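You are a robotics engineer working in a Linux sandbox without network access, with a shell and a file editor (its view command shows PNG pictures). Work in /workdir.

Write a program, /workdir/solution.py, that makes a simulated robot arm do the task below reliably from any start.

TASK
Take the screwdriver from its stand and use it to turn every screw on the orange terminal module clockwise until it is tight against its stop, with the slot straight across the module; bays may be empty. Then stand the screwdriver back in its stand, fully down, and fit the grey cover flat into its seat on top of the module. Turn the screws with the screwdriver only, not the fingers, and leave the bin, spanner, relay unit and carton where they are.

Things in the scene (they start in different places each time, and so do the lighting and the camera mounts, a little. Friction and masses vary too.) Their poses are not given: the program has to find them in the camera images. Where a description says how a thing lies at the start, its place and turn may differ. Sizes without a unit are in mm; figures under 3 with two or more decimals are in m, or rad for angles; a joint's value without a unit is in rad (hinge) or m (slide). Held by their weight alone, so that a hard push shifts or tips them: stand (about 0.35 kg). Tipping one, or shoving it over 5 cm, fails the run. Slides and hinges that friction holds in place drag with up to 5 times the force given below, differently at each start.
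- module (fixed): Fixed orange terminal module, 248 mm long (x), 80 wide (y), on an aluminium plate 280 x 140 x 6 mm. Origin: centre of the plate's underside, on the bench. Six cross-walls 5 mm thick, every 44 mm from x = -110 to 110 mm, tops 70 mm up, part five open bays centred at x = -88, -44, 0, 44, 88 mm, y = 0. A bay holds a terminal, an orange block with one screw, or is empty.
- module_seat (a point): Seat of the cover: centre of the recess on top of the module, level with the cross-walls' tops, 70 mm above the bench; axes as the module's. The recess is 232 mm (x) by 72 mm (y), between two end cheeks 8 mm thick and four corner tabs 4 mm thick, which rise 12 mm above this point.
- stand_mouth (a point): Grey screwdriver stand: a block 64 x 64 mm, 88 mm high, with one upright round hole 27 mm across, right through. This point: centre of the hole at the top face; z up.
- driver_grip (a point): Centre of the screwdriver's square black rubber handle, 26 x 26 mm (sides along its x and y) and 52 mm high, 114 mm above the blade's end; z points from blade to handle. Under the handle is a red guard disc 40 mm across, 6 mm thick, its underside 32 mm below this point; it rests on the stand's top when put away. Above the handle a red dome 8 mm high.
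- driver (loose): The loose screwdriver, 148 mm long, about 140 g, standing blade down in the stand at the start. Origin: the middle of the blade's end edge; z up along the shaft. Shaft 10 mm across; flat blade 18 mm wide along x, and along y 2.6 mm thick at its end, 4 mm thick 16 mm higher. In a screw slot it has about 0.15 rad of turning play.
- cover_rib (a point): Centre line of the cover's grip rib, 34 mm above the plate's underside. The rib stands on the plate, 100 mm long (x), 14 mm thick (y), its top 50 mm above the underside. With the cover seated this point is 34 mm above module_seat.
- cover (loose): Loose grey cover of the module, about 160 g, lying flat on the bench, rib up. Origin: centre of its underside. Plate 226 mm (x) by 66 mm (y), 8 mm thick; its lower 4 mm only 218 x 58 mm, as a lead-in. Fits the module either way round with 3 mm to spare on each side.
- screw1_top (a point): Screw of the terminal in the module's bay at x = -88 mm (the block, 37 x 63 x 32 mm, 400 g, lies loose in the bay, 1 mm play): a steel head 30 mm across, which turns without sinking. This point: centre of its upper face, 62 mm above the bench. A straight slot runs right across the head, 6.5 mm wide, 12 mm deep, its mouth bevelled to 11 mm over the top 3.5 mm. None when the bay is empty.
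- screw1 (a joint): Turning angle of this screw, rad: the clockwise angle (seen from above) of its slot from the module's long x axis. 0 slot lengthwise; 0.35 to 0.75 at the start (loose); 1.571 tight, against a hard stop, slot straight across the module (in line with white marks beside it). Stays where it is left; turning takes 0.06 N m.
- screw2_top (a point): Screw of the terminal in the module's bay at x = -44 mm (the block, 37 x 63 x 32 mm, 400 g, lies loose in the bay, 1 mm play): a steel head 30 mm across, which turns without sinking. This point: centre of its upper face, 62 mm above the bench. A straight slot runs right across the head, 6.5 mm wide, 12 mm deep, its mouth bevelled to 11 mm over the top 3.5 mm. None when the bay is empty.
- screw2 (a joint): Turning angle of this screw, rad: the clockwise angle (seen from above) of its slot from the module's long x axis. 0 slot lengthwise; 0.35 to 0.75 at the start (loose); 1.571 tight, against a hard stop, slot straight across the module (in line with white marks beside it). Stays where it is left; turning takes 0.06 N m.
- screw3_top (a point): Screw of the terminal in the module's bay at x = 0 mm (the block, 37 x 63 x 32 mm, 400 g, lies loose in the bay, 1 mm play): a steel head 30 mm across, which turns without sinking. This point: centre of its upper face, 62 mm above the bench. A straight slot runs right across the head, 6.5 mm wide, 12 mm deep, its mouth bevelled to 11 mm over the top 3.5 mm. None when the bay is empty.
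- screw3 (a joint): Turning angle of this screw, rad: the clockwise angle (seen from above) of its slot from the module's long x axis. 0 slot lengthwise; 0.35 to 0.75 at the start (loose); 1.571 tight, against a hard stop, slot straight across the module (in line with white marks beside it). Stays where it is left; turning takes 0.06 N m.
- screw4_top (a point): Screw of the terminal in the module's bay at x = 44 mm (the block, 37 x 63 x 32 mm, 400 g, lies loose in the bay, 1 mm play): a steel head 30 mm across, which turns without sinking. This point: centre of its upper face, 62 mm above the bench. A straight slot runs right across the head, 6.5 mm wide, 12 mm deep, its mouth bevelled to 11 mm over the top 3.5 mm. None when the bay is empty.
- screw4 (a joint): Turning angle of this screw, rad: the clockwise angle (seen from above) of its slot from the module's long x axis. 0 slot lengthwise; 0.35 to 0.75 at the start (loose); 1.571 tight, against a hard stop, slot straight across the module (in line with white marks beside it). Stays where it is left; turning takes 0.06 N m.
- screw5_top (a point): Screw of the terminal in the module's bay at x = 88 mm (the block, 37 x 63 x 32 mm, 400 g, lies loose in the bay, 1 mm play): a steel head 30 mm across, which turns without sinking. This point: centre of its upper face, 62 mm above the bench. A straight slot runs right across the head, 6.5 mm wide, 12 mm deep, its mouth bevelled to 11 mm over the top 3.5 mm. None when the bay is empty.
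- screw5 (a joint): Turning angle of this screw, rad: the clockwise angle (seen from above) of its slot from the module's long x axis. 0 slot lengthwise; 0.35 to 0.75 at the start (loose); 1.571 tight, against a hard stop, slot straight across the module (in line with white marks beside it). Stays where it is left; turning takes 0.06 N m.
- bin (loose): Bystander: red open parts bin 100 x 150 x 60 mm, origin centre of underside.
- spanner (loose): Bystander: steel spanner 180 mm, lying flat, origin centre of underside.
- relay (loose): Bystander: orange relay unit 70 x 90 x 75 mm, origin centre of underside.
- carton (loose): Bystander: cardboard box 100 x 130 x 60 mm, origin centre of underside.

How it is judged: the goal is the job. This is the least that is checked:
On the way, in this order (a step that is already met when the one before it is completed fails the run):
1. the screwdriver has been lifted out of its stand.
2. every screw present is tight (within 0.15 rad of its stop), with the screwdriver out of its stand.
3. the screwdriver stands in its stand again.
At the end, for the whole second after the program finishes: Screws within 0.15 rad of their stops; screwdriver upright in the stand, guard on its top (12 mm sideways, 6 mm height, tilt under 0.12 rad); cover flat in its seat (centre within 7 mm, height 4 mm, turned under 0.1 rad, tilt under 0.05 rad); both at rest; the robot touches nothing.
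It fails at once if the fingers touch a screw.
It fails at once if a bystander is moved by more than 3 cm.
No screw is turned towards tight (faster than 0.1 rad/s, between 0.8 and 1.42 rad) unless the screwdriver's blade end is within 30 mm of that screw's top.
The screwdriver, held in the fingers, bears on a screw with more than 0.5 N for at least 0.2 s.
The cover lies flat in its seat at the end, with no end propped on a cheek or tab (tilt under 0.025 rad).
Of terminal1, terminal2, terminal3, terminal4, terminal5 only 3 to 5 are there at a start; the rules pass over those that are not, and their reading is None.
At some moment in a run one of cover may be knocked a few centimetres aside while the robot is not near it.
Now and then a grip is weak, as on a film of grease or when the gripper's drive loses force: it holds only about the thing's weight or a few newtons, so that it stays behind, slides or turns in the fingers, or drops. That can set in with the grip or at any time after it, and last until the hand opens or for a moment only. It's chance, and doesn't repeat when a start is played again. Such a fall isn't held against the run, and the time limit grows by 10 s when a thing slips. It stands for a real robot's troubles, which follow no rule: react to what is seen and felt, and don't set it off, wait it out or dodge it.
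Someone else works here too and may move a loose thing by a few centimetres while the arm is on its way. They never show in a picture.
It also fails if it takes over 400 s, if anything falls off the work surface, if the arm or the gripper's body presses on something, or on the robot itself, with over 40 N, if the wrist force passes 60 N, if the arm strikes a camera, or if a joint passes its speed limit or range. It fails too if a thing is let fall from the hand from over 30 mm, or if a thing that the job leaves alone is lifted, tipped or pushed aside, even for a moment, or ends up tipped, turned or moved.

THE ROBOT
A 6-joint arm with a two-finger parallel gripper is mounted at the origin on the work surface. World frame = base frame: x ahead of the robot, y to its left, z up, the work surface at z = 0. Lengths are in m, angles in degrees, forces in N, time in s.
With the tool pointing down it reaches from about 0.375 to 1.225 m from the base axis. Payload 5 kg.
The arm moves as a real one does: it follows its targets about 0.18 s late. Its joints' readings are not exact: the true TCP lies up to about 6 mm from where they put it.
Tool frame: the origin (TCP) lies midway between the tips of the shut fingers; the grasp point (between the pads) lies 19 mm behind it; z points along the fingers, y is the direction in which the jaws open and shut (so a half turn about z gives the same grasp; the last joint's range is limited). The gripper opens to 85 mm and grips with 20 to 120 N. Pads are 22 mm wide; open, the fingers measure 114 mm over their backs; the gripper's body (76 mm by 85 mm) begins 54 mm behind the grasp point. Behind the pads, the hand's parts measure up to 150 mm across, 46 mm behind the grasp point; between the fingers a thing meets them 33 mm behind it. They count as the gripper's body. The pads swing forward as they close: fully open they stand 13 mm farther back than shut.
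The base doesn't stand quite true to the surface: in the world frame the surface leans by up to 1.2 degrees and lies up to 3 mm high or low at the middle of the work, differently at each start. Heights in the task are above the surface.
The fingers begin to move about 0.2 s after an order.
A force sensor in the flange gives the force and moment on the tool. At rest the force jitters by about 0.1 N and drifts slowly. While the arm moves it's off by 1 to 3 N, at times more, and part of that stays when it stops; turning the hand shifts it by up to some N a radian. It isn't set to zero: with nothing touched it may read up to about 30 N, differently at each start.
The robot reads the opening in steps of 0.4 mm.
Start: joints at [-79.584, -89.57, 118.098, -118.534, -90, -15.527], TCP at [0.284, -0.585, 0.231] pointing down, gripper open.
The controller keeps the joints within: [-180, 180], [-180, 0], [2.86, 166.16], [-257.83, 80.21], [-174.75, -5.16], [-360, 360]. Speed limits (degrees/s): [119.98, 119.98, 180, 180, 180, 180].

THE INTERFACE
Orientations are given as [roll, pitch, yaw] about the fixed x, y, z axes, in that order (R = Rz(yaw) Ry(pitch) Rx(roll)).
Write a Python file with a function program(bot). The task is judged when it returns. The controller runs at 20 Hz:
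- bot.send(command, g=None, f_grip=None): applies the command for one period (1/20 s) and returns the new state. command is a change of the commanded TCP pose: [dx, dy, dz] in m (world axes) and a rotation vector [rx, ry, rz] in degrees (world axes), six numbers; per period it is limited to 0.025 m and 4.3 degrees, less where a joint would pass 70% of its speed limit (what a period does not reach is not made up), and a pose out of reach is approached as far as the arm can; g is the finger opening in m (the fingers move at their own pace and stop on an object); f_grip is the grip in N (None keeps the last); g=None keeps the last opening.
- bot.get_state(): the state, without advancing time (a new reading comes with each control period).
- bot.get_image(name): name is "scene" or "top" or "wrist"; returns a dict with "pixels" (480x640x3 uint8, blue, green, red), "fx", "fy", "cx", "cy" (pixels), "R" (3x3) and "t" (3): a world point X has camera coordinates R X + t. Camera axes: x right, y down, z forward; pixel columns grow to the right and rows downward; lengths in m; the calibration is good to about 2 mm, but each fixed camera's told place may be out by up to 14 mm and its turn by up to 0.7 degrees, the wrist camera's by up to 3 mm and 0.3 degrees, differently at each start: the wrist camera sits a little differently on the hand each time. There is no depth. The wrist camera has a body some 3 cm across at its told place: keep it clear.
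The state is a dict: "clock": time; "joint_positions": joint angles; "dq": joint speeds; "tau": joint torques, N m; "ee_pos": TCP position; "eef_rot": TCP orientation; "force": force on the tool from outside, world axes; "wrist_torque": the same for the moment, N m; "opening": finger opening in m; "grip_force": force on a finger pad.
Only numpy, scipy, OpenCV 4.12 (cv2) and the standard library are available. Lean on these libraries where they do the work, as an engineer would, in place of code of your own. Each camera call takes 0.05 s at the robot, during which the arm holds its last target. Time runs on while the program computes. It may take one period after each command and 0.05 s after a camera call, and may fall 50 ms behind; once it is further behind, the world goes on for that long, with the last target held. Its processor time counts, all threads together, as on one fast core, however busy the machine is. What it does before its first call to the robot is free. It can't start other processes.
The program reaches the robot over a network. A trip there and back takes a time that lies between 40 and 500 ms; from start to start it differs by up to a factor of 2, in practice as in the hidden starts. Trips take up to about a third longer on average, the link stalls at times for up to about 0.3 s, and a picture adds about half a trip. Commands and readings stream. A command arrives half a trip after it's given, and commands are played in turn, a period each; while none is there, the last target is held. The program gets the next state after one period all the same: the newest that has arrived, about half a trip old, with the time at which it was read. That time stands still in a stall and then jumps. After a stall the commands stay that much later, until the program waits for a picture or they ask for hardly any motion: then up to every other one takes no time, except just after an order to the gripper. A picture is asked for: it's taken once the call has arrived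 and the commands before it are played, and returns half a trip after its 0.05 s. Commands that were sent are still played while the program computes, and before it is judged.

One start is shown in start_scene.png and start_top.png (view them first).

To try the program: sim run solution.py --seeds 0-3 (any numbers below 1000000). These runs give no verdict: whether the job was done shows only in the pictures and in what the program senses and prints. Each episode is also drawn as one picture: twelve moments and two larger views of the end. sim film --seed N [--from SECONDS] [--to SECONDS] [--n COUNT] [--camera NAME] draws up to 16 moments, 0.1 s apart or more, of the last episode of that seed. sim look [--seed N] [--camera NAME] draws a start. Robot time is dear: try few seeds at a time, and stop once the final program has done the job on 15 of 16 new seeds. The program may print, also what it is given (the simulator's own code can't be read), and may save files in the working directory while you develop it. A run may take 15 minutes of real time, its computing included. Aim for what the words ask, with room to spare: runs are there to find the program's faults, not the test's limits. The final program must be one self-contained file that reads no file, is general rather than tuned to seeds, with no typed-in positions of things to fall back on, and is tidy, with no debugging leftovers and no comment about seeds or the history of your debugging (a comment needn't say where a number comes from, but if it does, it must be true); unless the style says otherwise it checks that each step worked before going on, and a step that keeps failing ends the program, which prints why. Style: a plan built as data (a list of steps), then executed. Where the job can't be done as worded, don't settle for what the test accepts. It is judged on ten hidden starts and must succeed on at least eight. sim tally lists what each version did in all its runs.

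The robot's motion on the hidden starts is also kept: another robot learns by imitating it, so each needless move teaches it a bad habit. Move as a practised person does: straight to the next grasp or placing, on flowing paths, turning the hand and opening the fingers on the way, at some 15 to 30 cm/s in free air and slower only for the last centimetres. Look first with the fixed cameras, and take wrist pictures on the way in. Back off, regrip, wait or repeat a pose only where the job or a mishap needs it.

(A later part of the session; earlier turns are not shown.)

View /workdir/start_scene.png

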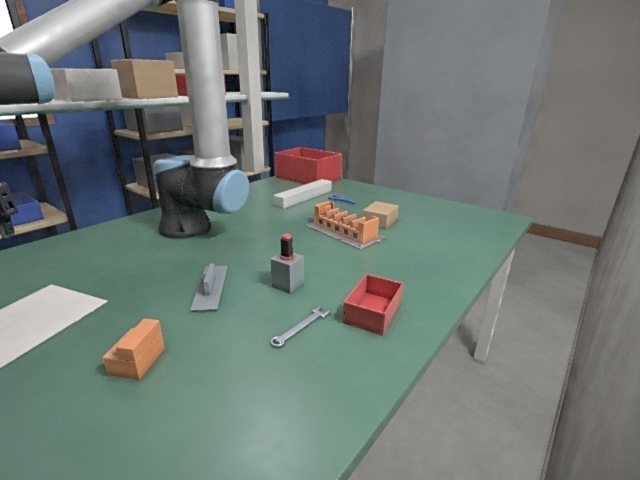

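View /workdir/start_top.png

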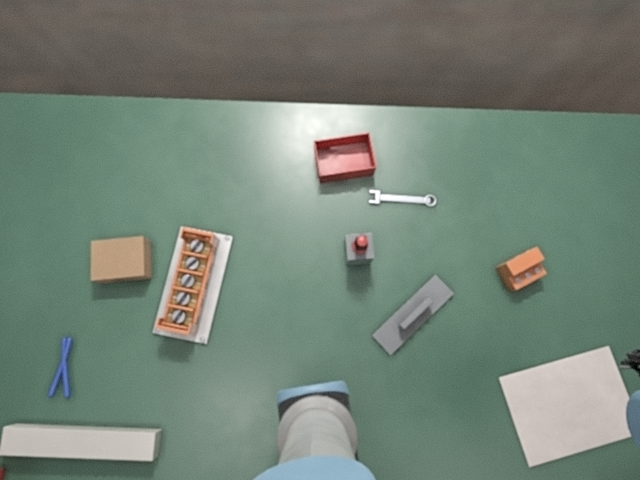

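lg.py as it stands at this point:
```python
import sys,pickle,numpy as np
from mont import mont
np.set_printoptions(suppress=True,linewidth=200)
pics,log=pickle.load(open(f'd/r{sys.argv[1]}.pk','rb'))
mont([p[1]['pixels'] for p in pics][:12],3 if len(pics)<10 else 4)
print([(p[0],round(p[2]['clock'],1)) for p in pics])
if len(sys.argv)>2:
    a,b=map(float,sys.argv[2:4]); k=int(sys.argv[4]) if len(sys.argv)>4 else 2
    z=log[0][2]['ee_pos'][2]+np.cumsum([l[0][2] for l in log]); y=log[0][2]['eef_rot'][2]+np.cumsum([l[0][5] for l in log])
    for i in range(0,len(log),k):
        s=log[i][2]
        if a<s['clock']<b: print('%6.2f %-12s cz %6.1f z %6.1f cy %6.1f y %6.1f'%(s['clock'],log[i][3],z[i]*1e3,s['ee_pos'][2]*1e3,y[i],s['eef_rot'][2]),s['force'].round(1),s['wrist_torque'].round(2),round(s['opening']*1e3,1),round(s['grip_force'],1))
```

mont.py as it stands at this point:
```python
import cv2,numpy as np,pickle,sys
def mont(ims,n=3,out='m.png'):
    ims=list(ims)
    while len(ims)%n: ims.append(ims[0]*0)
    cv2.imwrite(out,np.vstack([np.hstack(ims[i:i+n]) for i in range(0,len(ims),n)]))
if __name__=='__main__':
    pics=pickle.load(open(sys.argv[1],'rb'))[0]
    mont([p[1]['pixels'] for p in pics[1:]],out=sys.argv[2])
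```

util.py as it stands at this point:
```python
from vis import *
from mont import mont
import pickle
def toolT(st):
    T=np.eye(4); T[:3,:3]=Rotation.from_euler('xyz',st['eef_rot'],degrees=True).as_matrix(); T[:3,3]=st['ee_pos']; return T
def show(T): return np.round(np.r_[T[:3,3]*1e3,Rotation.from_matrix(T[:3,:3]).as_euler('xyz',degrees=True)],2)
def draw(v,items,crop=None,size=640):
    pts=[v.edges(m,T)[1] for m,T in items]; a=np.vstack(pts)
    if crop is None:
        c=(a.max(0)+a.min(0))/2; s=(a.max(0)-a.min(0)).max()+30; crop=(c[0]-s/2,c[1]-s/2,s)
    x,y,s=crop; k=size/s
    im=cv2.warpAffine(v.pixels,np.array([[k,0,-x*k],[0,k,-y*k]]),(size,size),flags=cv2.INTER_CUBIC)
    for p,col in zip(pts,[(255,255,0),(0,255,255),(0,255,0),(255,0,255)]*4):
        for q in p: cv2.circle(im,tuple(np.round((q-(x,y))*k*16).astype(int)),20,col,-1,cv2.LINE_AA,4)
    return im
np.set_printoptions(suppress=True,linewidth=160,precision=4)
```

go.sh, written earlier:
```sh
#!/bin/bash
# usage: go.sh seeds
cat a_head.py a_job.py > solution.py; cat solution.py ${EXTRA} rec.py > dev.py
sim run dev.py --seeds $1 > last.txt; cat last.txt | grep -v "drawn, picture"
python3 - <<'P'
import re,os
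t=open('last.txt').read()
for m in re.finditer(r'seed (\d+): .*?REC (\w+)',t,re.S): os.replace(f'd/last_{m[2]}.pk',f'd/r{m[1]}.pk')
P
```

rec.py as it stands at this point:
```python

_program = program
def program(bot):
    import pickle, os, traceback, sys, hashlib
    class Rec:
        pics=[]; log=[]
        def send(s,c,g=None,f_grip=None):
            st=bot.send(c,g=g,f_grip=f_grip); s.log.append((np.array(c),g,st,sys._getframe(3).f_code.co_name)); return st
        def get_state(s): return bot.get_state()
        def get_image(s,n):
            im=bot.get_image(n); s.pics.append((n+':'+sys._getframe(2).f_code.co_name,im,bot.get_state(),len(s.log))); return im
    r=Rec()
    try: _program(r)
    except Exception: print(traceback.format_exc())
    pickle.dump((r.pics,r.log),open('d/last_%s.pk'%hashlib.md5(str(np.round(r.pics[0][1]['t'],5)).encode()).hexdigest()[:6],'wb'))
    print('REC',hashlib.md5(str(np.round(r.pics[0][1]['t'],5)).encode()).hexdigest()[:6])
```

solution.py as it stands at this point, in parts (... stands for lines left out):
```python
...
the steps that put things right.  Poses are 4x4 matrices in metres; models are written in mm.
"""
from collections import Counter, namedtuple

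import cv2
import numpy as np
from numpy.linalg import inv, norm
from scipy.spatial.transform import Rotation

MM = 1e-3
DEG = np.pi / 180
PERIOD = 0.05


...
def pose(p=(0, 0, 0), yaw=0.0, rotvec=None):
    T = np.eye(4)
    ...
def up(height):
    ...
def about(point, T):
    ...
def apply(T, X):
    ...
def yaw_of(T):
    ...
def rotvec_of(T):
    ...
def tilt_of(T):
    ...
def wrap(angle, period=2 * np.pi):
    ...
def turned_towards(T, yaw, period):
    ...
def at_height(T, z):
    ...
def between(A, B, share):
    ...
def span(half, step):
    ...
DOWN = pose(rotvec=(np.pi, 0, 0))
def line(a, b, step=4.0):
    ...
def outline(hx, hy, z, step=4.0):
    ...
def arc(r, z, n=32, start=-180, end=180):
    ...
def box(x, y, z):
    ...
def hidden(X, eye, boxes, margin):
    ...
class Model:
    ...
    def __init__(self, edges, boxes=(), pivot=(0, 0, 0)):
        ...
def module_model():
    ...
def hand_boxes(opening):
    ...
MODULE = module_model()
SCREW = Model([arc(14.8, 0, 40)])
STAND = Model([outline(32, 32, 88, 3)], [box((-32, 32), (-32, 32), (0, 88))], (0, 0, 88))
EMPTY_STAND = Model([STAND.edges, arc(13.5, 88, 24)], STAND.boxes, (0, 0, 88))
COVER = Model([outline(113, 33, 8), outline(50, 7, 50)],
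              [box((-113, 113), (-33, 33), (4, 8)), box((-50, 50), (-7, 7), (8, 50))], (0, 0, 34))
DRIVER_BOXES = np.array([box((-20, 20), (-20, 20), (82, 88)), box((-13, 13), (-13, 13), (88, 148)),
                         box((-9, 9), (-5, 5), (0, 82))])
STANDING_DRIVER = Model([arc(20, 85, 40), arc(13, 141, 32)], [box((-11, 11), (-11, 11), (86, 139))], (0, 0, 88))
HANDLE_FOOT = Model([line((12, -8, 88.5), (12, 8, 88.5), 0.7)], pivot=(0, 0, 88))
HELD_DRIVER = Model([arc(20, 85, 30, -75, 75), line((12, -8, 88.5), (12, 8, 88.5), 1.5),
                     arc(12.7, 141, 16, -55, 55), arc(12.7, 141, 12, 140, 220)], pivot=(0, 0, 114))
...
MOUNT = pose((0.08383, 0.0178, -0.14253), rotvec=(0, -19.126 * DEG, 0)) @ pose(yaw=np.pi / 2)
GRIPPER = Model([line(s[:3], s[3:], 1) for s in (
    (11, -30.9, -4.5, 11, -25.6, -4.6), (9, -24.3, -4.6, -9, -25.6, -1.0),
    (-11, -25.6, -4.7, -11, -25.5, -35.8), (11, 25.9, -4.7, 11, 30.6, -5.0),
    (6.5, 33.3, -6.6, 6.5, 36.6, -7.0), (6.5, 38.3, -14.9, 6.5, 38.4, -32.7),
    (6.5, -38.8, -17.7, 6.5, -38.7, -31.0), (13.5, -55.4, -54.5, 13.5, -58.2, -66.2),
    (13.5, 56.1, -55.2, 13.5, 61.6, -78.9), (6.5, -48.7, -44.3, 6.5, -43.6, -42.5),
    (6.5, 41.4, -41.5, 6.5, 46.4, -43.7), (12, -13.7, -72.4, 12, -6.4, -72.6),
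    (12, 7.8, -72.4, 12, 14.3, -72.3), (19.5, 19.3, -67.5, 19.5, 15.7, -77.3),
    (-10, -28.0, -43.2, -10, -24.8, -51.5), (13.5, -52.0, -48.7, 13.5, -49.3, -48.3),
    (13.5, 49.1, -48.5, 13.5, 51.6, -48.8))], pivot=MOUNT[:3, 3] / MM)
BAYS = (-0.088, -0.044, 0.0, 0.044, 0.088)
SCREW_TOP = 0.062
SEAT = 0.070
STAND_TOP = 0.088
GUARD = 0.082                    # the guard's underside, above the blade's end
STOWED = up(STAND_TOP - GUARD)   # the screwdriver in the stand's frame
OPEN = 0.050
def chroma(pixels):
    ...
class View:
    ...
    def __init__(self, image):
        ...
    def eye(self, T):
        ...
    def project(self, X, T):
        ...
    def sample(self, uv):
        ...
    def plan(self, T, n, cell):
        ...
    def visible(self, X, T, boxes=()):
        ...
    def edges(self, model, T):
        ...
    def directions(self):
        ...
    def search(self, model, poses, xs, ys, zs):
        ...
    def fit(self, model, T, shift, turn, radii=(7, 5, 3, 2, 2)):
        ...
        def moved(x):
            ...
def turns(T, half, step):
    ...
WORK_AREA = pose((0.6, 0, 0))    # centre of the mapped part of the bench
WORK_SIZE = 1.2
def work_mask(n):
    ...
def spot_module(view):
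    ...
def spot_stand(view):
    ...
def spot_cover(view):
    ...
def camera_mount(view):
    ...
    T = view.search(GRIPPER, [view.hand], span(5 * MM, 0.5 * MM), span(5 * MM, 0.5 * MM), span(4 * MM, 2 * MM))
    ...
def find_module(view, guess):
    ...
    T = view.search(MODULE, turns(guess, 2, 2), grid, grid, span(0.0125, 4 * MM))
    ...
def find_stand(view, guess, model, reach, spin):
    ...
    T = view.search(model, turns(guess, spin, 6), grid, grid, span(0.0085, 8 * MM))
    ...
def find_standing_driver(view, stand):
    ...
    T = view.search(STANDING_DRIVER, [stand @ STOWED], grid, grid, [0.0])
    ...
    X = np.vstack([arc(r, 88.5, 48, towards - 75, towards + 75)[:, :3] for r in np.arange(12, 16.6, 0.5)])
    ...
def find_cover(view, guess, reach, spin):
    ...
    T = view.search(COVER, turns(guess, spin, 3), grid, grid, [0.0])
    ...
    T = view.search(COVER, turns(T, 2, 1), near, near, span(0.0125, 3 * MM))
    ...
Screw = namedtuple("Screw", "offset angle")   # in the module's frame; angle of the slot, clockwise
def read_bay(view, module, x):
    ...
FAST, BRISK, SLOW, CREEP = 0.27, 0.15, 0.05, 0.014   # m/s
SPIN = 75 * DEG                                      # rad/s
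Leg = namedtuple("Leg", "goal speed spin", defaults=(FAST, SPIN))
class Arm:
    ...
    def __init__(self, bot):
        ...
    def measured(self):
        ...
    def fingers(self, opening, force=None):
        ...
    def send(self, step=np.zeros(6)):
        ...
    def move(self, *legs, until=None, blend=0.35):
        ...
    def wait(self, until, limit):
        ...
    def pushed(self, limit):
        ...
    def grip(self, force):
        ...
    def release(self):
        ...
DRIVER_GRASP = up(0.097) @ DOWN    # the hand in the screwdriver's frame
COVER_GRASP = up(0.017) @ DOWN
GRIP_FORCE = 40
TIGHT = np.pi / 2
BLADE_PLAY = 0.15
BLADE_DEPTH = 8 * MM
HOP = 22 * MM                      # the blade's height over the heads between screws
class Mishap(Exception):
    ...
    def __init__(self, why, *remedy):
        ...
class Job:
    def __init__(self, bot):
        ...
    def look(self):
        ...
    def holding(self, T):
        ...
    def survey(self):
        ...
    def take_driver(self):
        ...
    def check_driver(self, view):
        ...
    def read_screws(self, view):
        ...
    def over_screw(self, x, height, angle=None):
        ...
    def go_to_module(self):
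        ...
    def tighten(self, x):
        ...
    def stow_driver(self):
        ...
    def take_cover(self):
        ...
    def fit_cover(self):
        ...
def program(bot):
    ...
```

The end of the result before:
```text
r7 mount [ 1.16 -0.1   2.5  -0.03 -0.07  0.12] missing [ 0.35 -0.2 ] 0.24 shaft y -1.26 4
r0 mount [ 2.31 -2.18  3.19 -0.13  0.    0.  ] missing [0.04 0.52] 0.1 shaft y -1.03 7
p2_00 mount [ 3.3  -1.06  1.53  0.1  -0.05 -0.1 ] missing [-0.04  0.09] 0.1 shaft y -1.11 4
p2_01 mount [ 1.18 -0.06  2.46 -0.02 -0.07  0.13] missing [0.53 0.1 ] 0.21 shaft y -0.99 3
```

```bash
cd /workdir; python3 - <<'E'
s=open('rec.py').read()
s=s.replace("""    except Exception: print(traceback.format_exc())
    pickle""","""    except Exception: print(traceback.format_exc())
    finally: dump(r)
def dump(r):
    import pickle, hashlib
    pickle""")
open('rec.py','w').write(s)
E
cat > x1.py <<'E'

def program(bot):
    j=Job(bot); a=j.arm; j.survey()
    a.fingers(OPEN); a.move(Leg(j.stand @ pose((0.005, 0.012, 0.21)) @ DOWN)); v=j.look()
    S=find_stand(v,j.stand,STAND,.055,44); D=find_standing_driver(v,S); print(yaw_of(D)/DEG)
    for t in (0,-np.pi/2):
        g=pose(D[:3,3],yaw_of(D)+t)@DRIVER_GRASP
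        a.move(Leg(up(.07)@g),Leg(g,BRISK)); a.grip(20); a.move(Leg(up(.107)@g)); j.look()
        if t:
            p=up(.082)@S@pose((.022,.022,0))@inv(S)@g
            a.move(Leg(up(.02)@p),Leg(up(.003)@p,SLOW)); a.wait(lambda:False,.5); a.move(Leg(up(-.007)@p,.003),until=a.pushed(40)); a.move(Leg(up(.02)@p)); j.look()
        else:
            a.move(Leg(up(.001)@g,.1)); a.release(); a.move(Leg(up(.07)@g))
E
EXTRA=x1.py ./go.sh 3-4 | cut -c1-150;  for s in 3 4; do python3 lg.py $s 15 22 4 | tail -24; done; python3 -c "
from mont import *
o=[]
for s in (3,4):
    for p in pickle.load(open(f'd/r{s}.pk','rb'))[0][2:5]: o.append(cv2.resize(p[1]['pixels'][180:300,230:350],(600,600),interpolation=cv2.INTER_CUBIC))
mont(o)"
```

View /workdir/m.png

```text
seed 3: ran (19.07 s, 0.17 s of it while the program computed)
  peaks (forces smoothed over 0.04 s; joint_speed as a share of its limit): {'wrist_N': 47.86, 'joint_speed': 0.41}; upsets: ['cover was moved 25 mm a
  printed:
    {-0.088: Screw(offset=array([-8.79318654e-02,  8.99644082e-05,  6.19999862e-02]), angle=np.float64(0.45378560551852565)), -0.044: Screw(offset=arr
    -12.396939707658527
    REC 906ea4
seed 4: ran (22.22 s, 0.17 s of it while the program computed)
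  peaks (forces smoothed over 0.04 s; joint_speed as a share of its limit): {'wrist_N': 5.36, 'joint_speed': 0.41}
  printed:
    {-0.088: Screw(offset=array([-8.80766356e-02, -7.02669206e-05,  6.19999799e-02]), angle=np.float64(0.45378560551852565)), -0.044: Screw(offset=arr
    19.289033100462696
    REC 6f2bbe
2 run
[('top:program', 0.2), ('wrist:program', 3.8), ('wrist:program', 6.5), ('wrist:program', 12.8), ('wrist:program', 17.7)]
 15.01 program      cz  177.6 z  178.7 cy -102.4 y -102.4 [ 2.1 -1.2 -1.2] [-0.01 -0.02  0.03] 25.9 21.0
 15.22 program      cz  177.0 z  178.0 cy -102.4 y -102.4 [ 2.4 -1.2 -0.4] [-0.02 -0.01  0.02] 25.9 21.0
 15.43 program      cz  176.4 z  177.4 cy -102.4 y -102.4 [ 3.  -1.1 -0.6] [-0.02 -0.02  0.03] 25.9 21.0
 15.62 program      cz  175.8 z  177.0 cy -102.4 y -102.4 [ 1.9 -1.   4.3] [0.04 0.42 0.03] 25.9 21.5
 15.82 program      cz  175.2 z  176.9 cy -102.4 y -102.4 [ 1.4 -0.8 10.6] [0.17 0.75 0.04] 25.9 22.2
 16.02 program      cz  174.6 z  176.7 cy -102.4 y -102.4 [ 0.5 -0.9 16.7] [0.32 0.99 0.03] 25.9 23.0
 16.22 program      cz  174.0 z  176.6 cy -102.4 y -102.4 [-0.4 -0.3 23.1] [0.48 1.22 0.03] 25.9 23.7
 16.41 program      cz  173.4 z  176.5 cy -102.4 y -102.4 [-1.1 -0.5 28.2] [0.48 1.35 0.04] 25.9 24.3
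 16.61 program      cz  172.8 z  176.3 cy -102.4 y -102.4 [-1.4  0.3 33.1] [0.47 1.47 0.02] 25.9 25.0
 16.82 program      cz  172.2 z  176.1 cy -102.4 y -102.4 [-2.6  0.  38.8] [0.63 1.6  0.02] 25.9 25.7
 17.02 program      cz  174.5 z  176.0 cy -102.4 y -102.4 [-2.4  0.8 44.4] [0.61 1.67 0.03] 25.9 26.4
 17.22 program      cz  194.6 z  175.8 cy -102.4 y -102.4 [-1.9  1.  48.9] [0.57 1.68 0.03] 25.9 27.1
 15.34 program      cz  184.7 z  204.6 cy  -70.7 y  -70.7 [-6.4 -1.4 -1.5] [-0.11  0.3   0.05] 0.0 0.0
 15.53 program      cz  183.0 z  200.3 cy  -70.7 y  -70.7 [-5.9 -0.7 -2. ] [0.02 0.12 0.04] 0.0 0.0
 15.74 program      cz  183.0 z  191.2 cy  -70.7 y  -70.7 [-6.7 -0.1 -2.3] [0.02 0.18 0.05] 0.0 0.0
 15.93 program      cz  183.0 z  184.7 cy  -70.7 y  -70.7 [-6.2  0.3 -2. ] [-0.    0.19  0.03] 0.0 0.0
 16.13 program      cz  183.0 z  183.2 cy  -70.7 y  -70.7 [-6.9 -0.1 -1.8] [-0.02  0.2   0.05] 0.0 0.0
 16.32 program      cz  182.6 z  183.0 cy  -70.7 y  -70.7 [-7.4 -0.2 -2.1] [-0.03  0.23  0.05] 0.0 0.0
 16.54 program      cz  182.0 z  183.0 cy  -70.7 y  -70.7 [-7.3 -0.3 -2. ] [-0.02  0.23  0.05] 0.0 0.0
 16.73 program      cz  181.4 z  183.0 cy  -70.7 y  -70.7 [-7.4 -0.1 -1.8] [-0.02  0.22  0.04] 0.0 0.0
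 16.90 program      cz  180.8 z  182.6 cy  -70.7 y  -70.7 [-7.5 -0.7 -1.8] [-0.04  0.22  0.05] 0.0 0.0
 17.08 program      cz  180.2 z  182.0 cy  -70.7 y  -70.7 [-7.3  0.2 -1.5] [-0.01  0.23  0.05] 0.0 0.0
 17.28 program      cz  179.6 z  181.4 cy  -70.7 y  -70.7 [-7.2 -0.1 -1.1] [-0.03  0.22  0.05] 0.0 0.0
 17.53 program      cz  179.0 z  180.7 cy  -70.7 y  -70.7 [-6.6  0.6 -1.2] [0.   0.19 0.04] 0.0 0.0
 17.74 program      cz  178.4 z  180.0 cy  -70.7 y  -70.7 [-5.9  0.1 -1.8] [-0.01  0.19  0.04] 0.0 0.0
 17.89 program      cz  177.8 z  179.5 cy  -70.7 y  -70.7 [-6.2  0.7 -1.4] [0.   0.19 0.03] 0.0 0.0
 18.12 program      cz  177.2 z  178.9 cy  -70.7 y  -70.7 [-5.6 -0.1 -1.4] [-0.02  0.18  0.04] 0.0 0.0
 18.33 program      cz  176.6 z  178.2 cy  -70.7 y  -70.7 [-5.7 -0.6 -2.1] [-0.03  0.17  0.05] 0.0 0.0
 18.53 program      cz  176.0 z  177.6 cy  -70.7 y  -70.7 [-5.6 -0.9 -1.4] [-0.04  0.18  0.05] 0.0 0.0
 18.72 program      cz  175.4 z  177.1 cy  -70.7 y  -70.7 [-6.7 -0.3 -1.7] [-0.03  0.2   0.05] 0.0 0.0
 18.93 program      cz  174.8 z  176.5 cy  -70.7 y  -70.7 [-6.8 -0.5 -1. ] [-0.02  0.21  0.05] 0.0 0.0
 19.12 program      cz  174.2 z  175.9 cy  -70.7 y  -70.7 [-6.7 -0.5 -1.7] [-0.03  0.21  0.05] 0.0 0.0
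 19.30 program      cz  173.6 z  175.4 cy  -70.7 y  -70.7 [-6.3 -0.4 -1.9] [-0.02  0.2   0.04] 0.0 0.0
 19.52 program      cz  173.1 z  174.7 cy  -70.7 y  -70.7 [-6.5 -0.1 -1.4] [-0.01  0.21  0.04] 0.0 0.0
 19.70 program      cz  173.5 z  174.2 cy  -70.7 y  -70.7 [-6.6 -0.3 -1.5] [-0.    0.19  0.03] 0.0 0.0
 19.93 program      cz  192.8 z  173.4 cy  -70.7 y  -70.7 [-7.   0.9 -1. ] [0.02 0.22 0.04] 0.0 0.0
```

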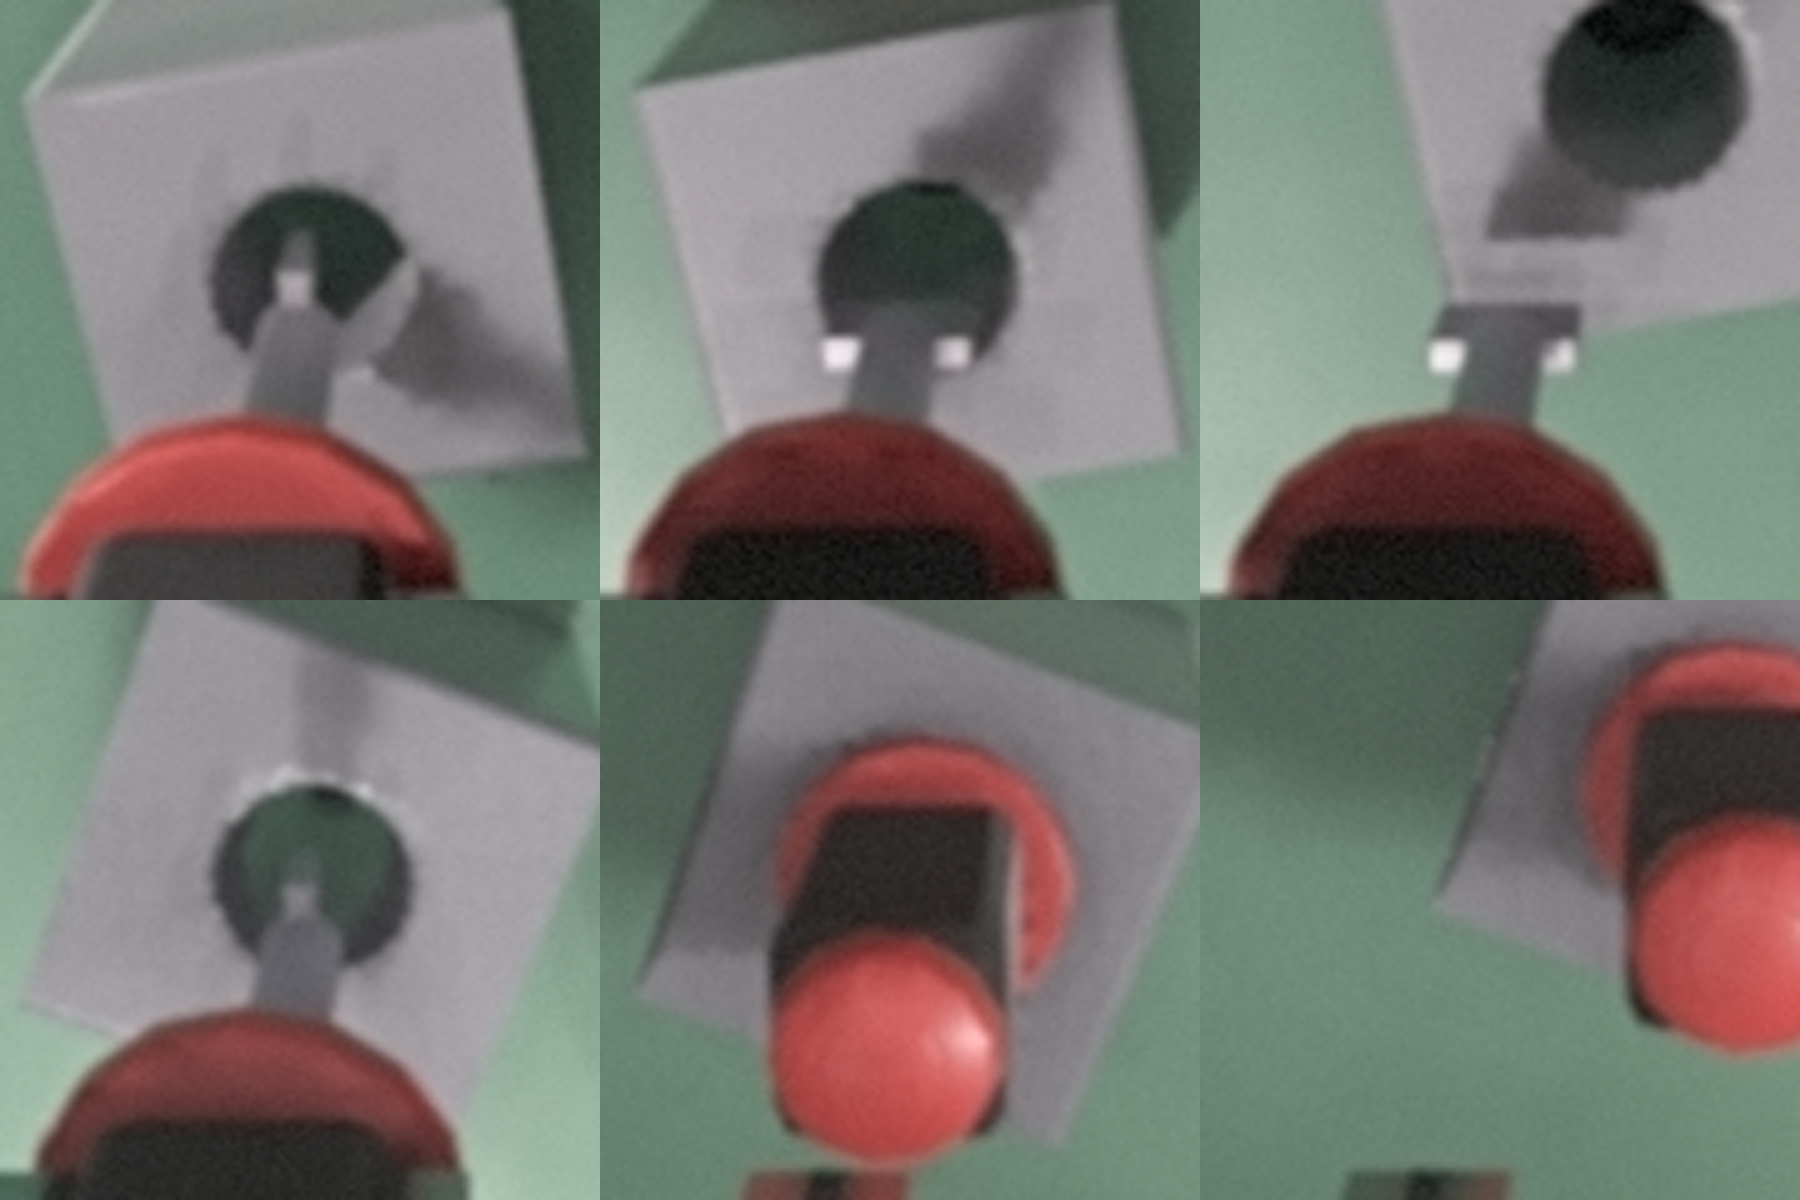

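```bash
cd /workdir; cat > a_sil.py <<'E'

# ---------------------------------------------------------------- the screwdriver in any pose, by its red parts

HANDLE_CENTRE = np.array([0, 0, 0.114])
# Convex parts as (points, whether red): guard, handle and dome.
DRIVER_PARTS = [(np.vstack([arc(r, z, 24)[:, :3] for r, z in rings]), red) for rings, red in (
    (((19, 82.5), (19.8, 85), (19, 88)), True),
    (((13.2, 88.5), (13.2, 139.5)), False),
    (((12.7, 140), (12.7, 142.5), (10, 146), (5, 148)), True))]


def red_map(view):
    """Red but not orange, from 0 to 255."""
    _, red, yellow = chroma(view.smooth)
    return (255 * np.clip((red - 3 * np.maximum(yellow, 0) - 0.04) / 0.1, 0, 1)).astype(np.uint8)


class RedMatch:
    """How badly the screwdriver's red parts, drawn at a pose, agree with a picture around T."""

    def __init__(self, view, T, margin):
        uv = view.project(np.vstack([points for points, _ in DRIVER_PARTS]), T)
        self.corner = np.clip(uv.min(0) - margin, 0, (630, 470)).astype(int)
        end = np.clip(uv.max(0) + margin, self.corner + 10, (640, 480)).astype(int)
        self.view = view
        self.red = red_map(view)[self.corner[1]:end[1], self.corner[0]:end[0]]

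    def draw(self, T):
        canvas, eye = np.zeros_like(self.red), self.view.eye(T)[2]
        for points, red in sorted(DRIVER_PARTS, key=lambda part: -max(part[0][0, 2] - eye, eye - part[0][-1, 2])):
            uv = np.clip(self.view.project(points, T) - self.corner, -2000, 2000)
            cv2.fillConvexPoly(canvas, cv2.convexHull((uv * 16).astype(np.int32)), 255 * red, cv2.LINE_AA, 4)
        return canvas

    def cost(self, T):
        return cv2.norm(self.draw(T), self.red, cv2.NORM_L2SQR) / 255 ** 2

    def share(self, T):
        """The share of the drawn red that is red in the picture."""
        drawn = self.draw(T) > 127
        return np.mean(self.red[drawn] > 127) if drawn.any() else 0.0


def descend(cost, start, steps):
    start = np.array(start, float)
    simplex = np.vstack([start, start + np.diag(steps)])
    return minimize(cost, start, method="Nelder-Mead",
                    options={"initial_simplex": simplex, "xatol": 0.05, "fatol": 0.5, "maxfev": 100 * len(start)}).x


def find_held_driver(view, held, loose=False):
    """The screwdriver's pose in the hand, or None.  Between the pads it can only slide and swing.

    With loose, its place across the pads is not taken as known either.
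    """
    match = RedMatch(view, view.hand @ held, 70)
    centre = apply(held, HANDLE_CENTRE)

    def moved(x):
        across, along, swing = x
        shift = held[:3, 2] * along + np.cross((0, 1, 0), held[:3, 2]) * across
        return pose(shift * MM) @ about(centre, pose(rotvec=(0, swing * DEG, 0))) @ held

    def cost(x):
        return match.cost(view.hand @ moved(x)) + (0.5 if loose else 30) * x[0] ** 2

    start = (0, 0, 0)
    if loose or match.share(view.hand @ held) < 0.75:
        start = min(((0, along, swing) for along in range(-42, 10, 3) for swing in range(-40, 41, 5)), key=cost)
    found = moved(descend(cost, descend(cost, start, (1, 3, 3)), (0.5, 1, 1)))
    return found if match.share(view.hand @ found) > 0.6 else None


def blade_lies_crosswise(view, driver):
    """Seen face on, the blade shows a glinting shoulder on each side of the shaft; edge on, only one."""
    def glint(point):
        spots = view.project(np.array(point) * MM, driver) + np.mgrid[-3:4, -3:4].reshape(2, -1).T
        ring = view.sample(spots[:, None] + 5.5 * arc(1, 0, 12)[:, :2] / MM).mean(2)
        return (view.sample(spots[:, None]).mean(2)[:, 0] - np.percentile(ring, 85, axis=1)).max()

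    return min(glint((0, 7, 16)), glint((0, -7, 16))) > max(12, glint((7, 0, 16)))

E
sed -i 's/^from scipy.spatial.transform/from scipy.optimize import minimize\n&/' a_head.py
cat a_head.py a_sil.py a_job.py > solution.py; cat > t11.py <<'E'
from solution import *
import pickle,sys,time
from util import show,mont
HELD=inv(DRIVER_GRASP)@about(HANDLE_CENTRE,pose(rotvec=(0.6*DEG,0,0))); print(show(HELD))
out=[]
for sd in sys.argv[1:]:
    pics,log=pickle.load(open(f'd/{sd}.pk','rb'))[:2]
    v=View(pics[1][1]); v.hand=inv(MOUNT@v.E); m=camera_mount(v)
    for p in pics[2:]:
        v=View(p[1]); H=v.hand=inv(MOUNT@v.E); v.E=inv(H@m)
        if .02<p[2]['opening']<.03:
            t=time.time(); T=find_held_driver(v,HELD); t=time.time()-t; M=RedMatch(v,H@HELD,70)
            d=inv(HELD)@T
            print(sd,p[0],show(d@pose(HANDLE_CENTRE))[[0,2,4]]-(0,114,0),'tip',show(d)[0],round(M.share(H@HELD),2),round(M.share(H@T),2),round(t,3),blade_lies_crosswise(v,H@HELD))
            out.append(cv2.resize(cv2.merge([M.red*0,M.draw(H@T),M.red]),(240,300)))
mont(out[:32],8)
E
python3 t11.py r7 r0 r3 r4 p2_00
```

View /workdir/m.png

```text
[   0.     -1.19   96.99 -179.4     0.      0.  ]
r7 wrist:go_to_module [ 0.51 -0.26  0.58] tip -0.63 0.81 0.83 0.023 False
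r7 wrist:tighten [ 0.07 -0.44  0.35] tip -0.63 0.83 0.84 0.023 False
r7 wrist:tighten [ 0.04 -0.4   0.42] tip -0.79 0.83 0.84 0.022 False
r7 wrist:tighten [0.3  0.31 0.5 ] tip -0.7 0.84 0.84 0.024 False
r7 wrist:stow_driver [ 0.65 -0.24  0.21] tip 0.23 0.83 0.86 0.02 False
r0 wrist:go_to_module [-0.91  1.27  1.15] tip -3.2 0.75 0.8 0.026 False
r0 wrist:tighten [-0.87  1.52  1.15] tip -3.15 0.76 0.8 0.02 True
r0 wrist:tighten [-0.78  1.77  1.22] tip -3.21 0.76 0.81 0.018 False
r0 wrist:tighten [-0.77  1.79  1.1 ] tip -2.95 0.76 0.81 0.023 False
r0 wrist:tighten [-1.01  1.32  1.04] tip -3.08 0.76 0.81 0.02 False
r0 wrist:tighten [-0.88  1.26  1.31] tip -3.48 0.77 0.81 0.023 False
r0 wrist:stow_driver [-1.35  0.29  1.03] tip -3.4 0.76 0.8 0.02 False
r3 wrist:program [-0.41 -1.04 -0.17] tip -0.08 0.81 0.82 0.018 False
r3 wrist:program [-0.05 -0.42  0.84] tip -1.73 0.82 0.83 0.02 True
r3 wrist:program [-0.64 -0.7   1.59] tip -3.8 0.8 0.82 0.02 True
r4 wrist:program [-0.79  0.14  1.1 ] tip -2.97 0.76 0.78 0.019 False
p2_00 grip [ 1.62 -2.99 -0.48] tip 2.57 0.73 0.88 0.058 False
p2_00 lift [ 1.06 -3.1   0.37] tip 0.33 0.72 0.86 0.061 False
p2_00 mod [ 0.33 -3.8  -0.04] tip 0.4 0.73 0.86 0.059 False
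p2_00 mod [ 0.14 -3.98 -0.22] tip 0.57 0.72 0.85 0.06 False
p2_00 mod [ 0.3  -3.81  0.1 ] tip 0.11 0.73 0.86 0.056 False
p2_00 mod [ 0.46 -2.49  0.6 ] tip -0.73 0.71 0.82 0.053 True
p2_00 mod [ 1.44 -2.5   0.3 ] tip 0.84 0.74 0.89 0.054 False
p2_00 press [ 0.39 -3.29  0.21] tip -0.03 0.71 0.84 0.062 False
p2_00 after [ 0.5  -3.36  0.52] tip -0.54 0.72 0.84 0.058 False
p2_00 ret [ 0.88 -2.84  0.88] tip -0.87 0.73 0.85 0.059 False
```

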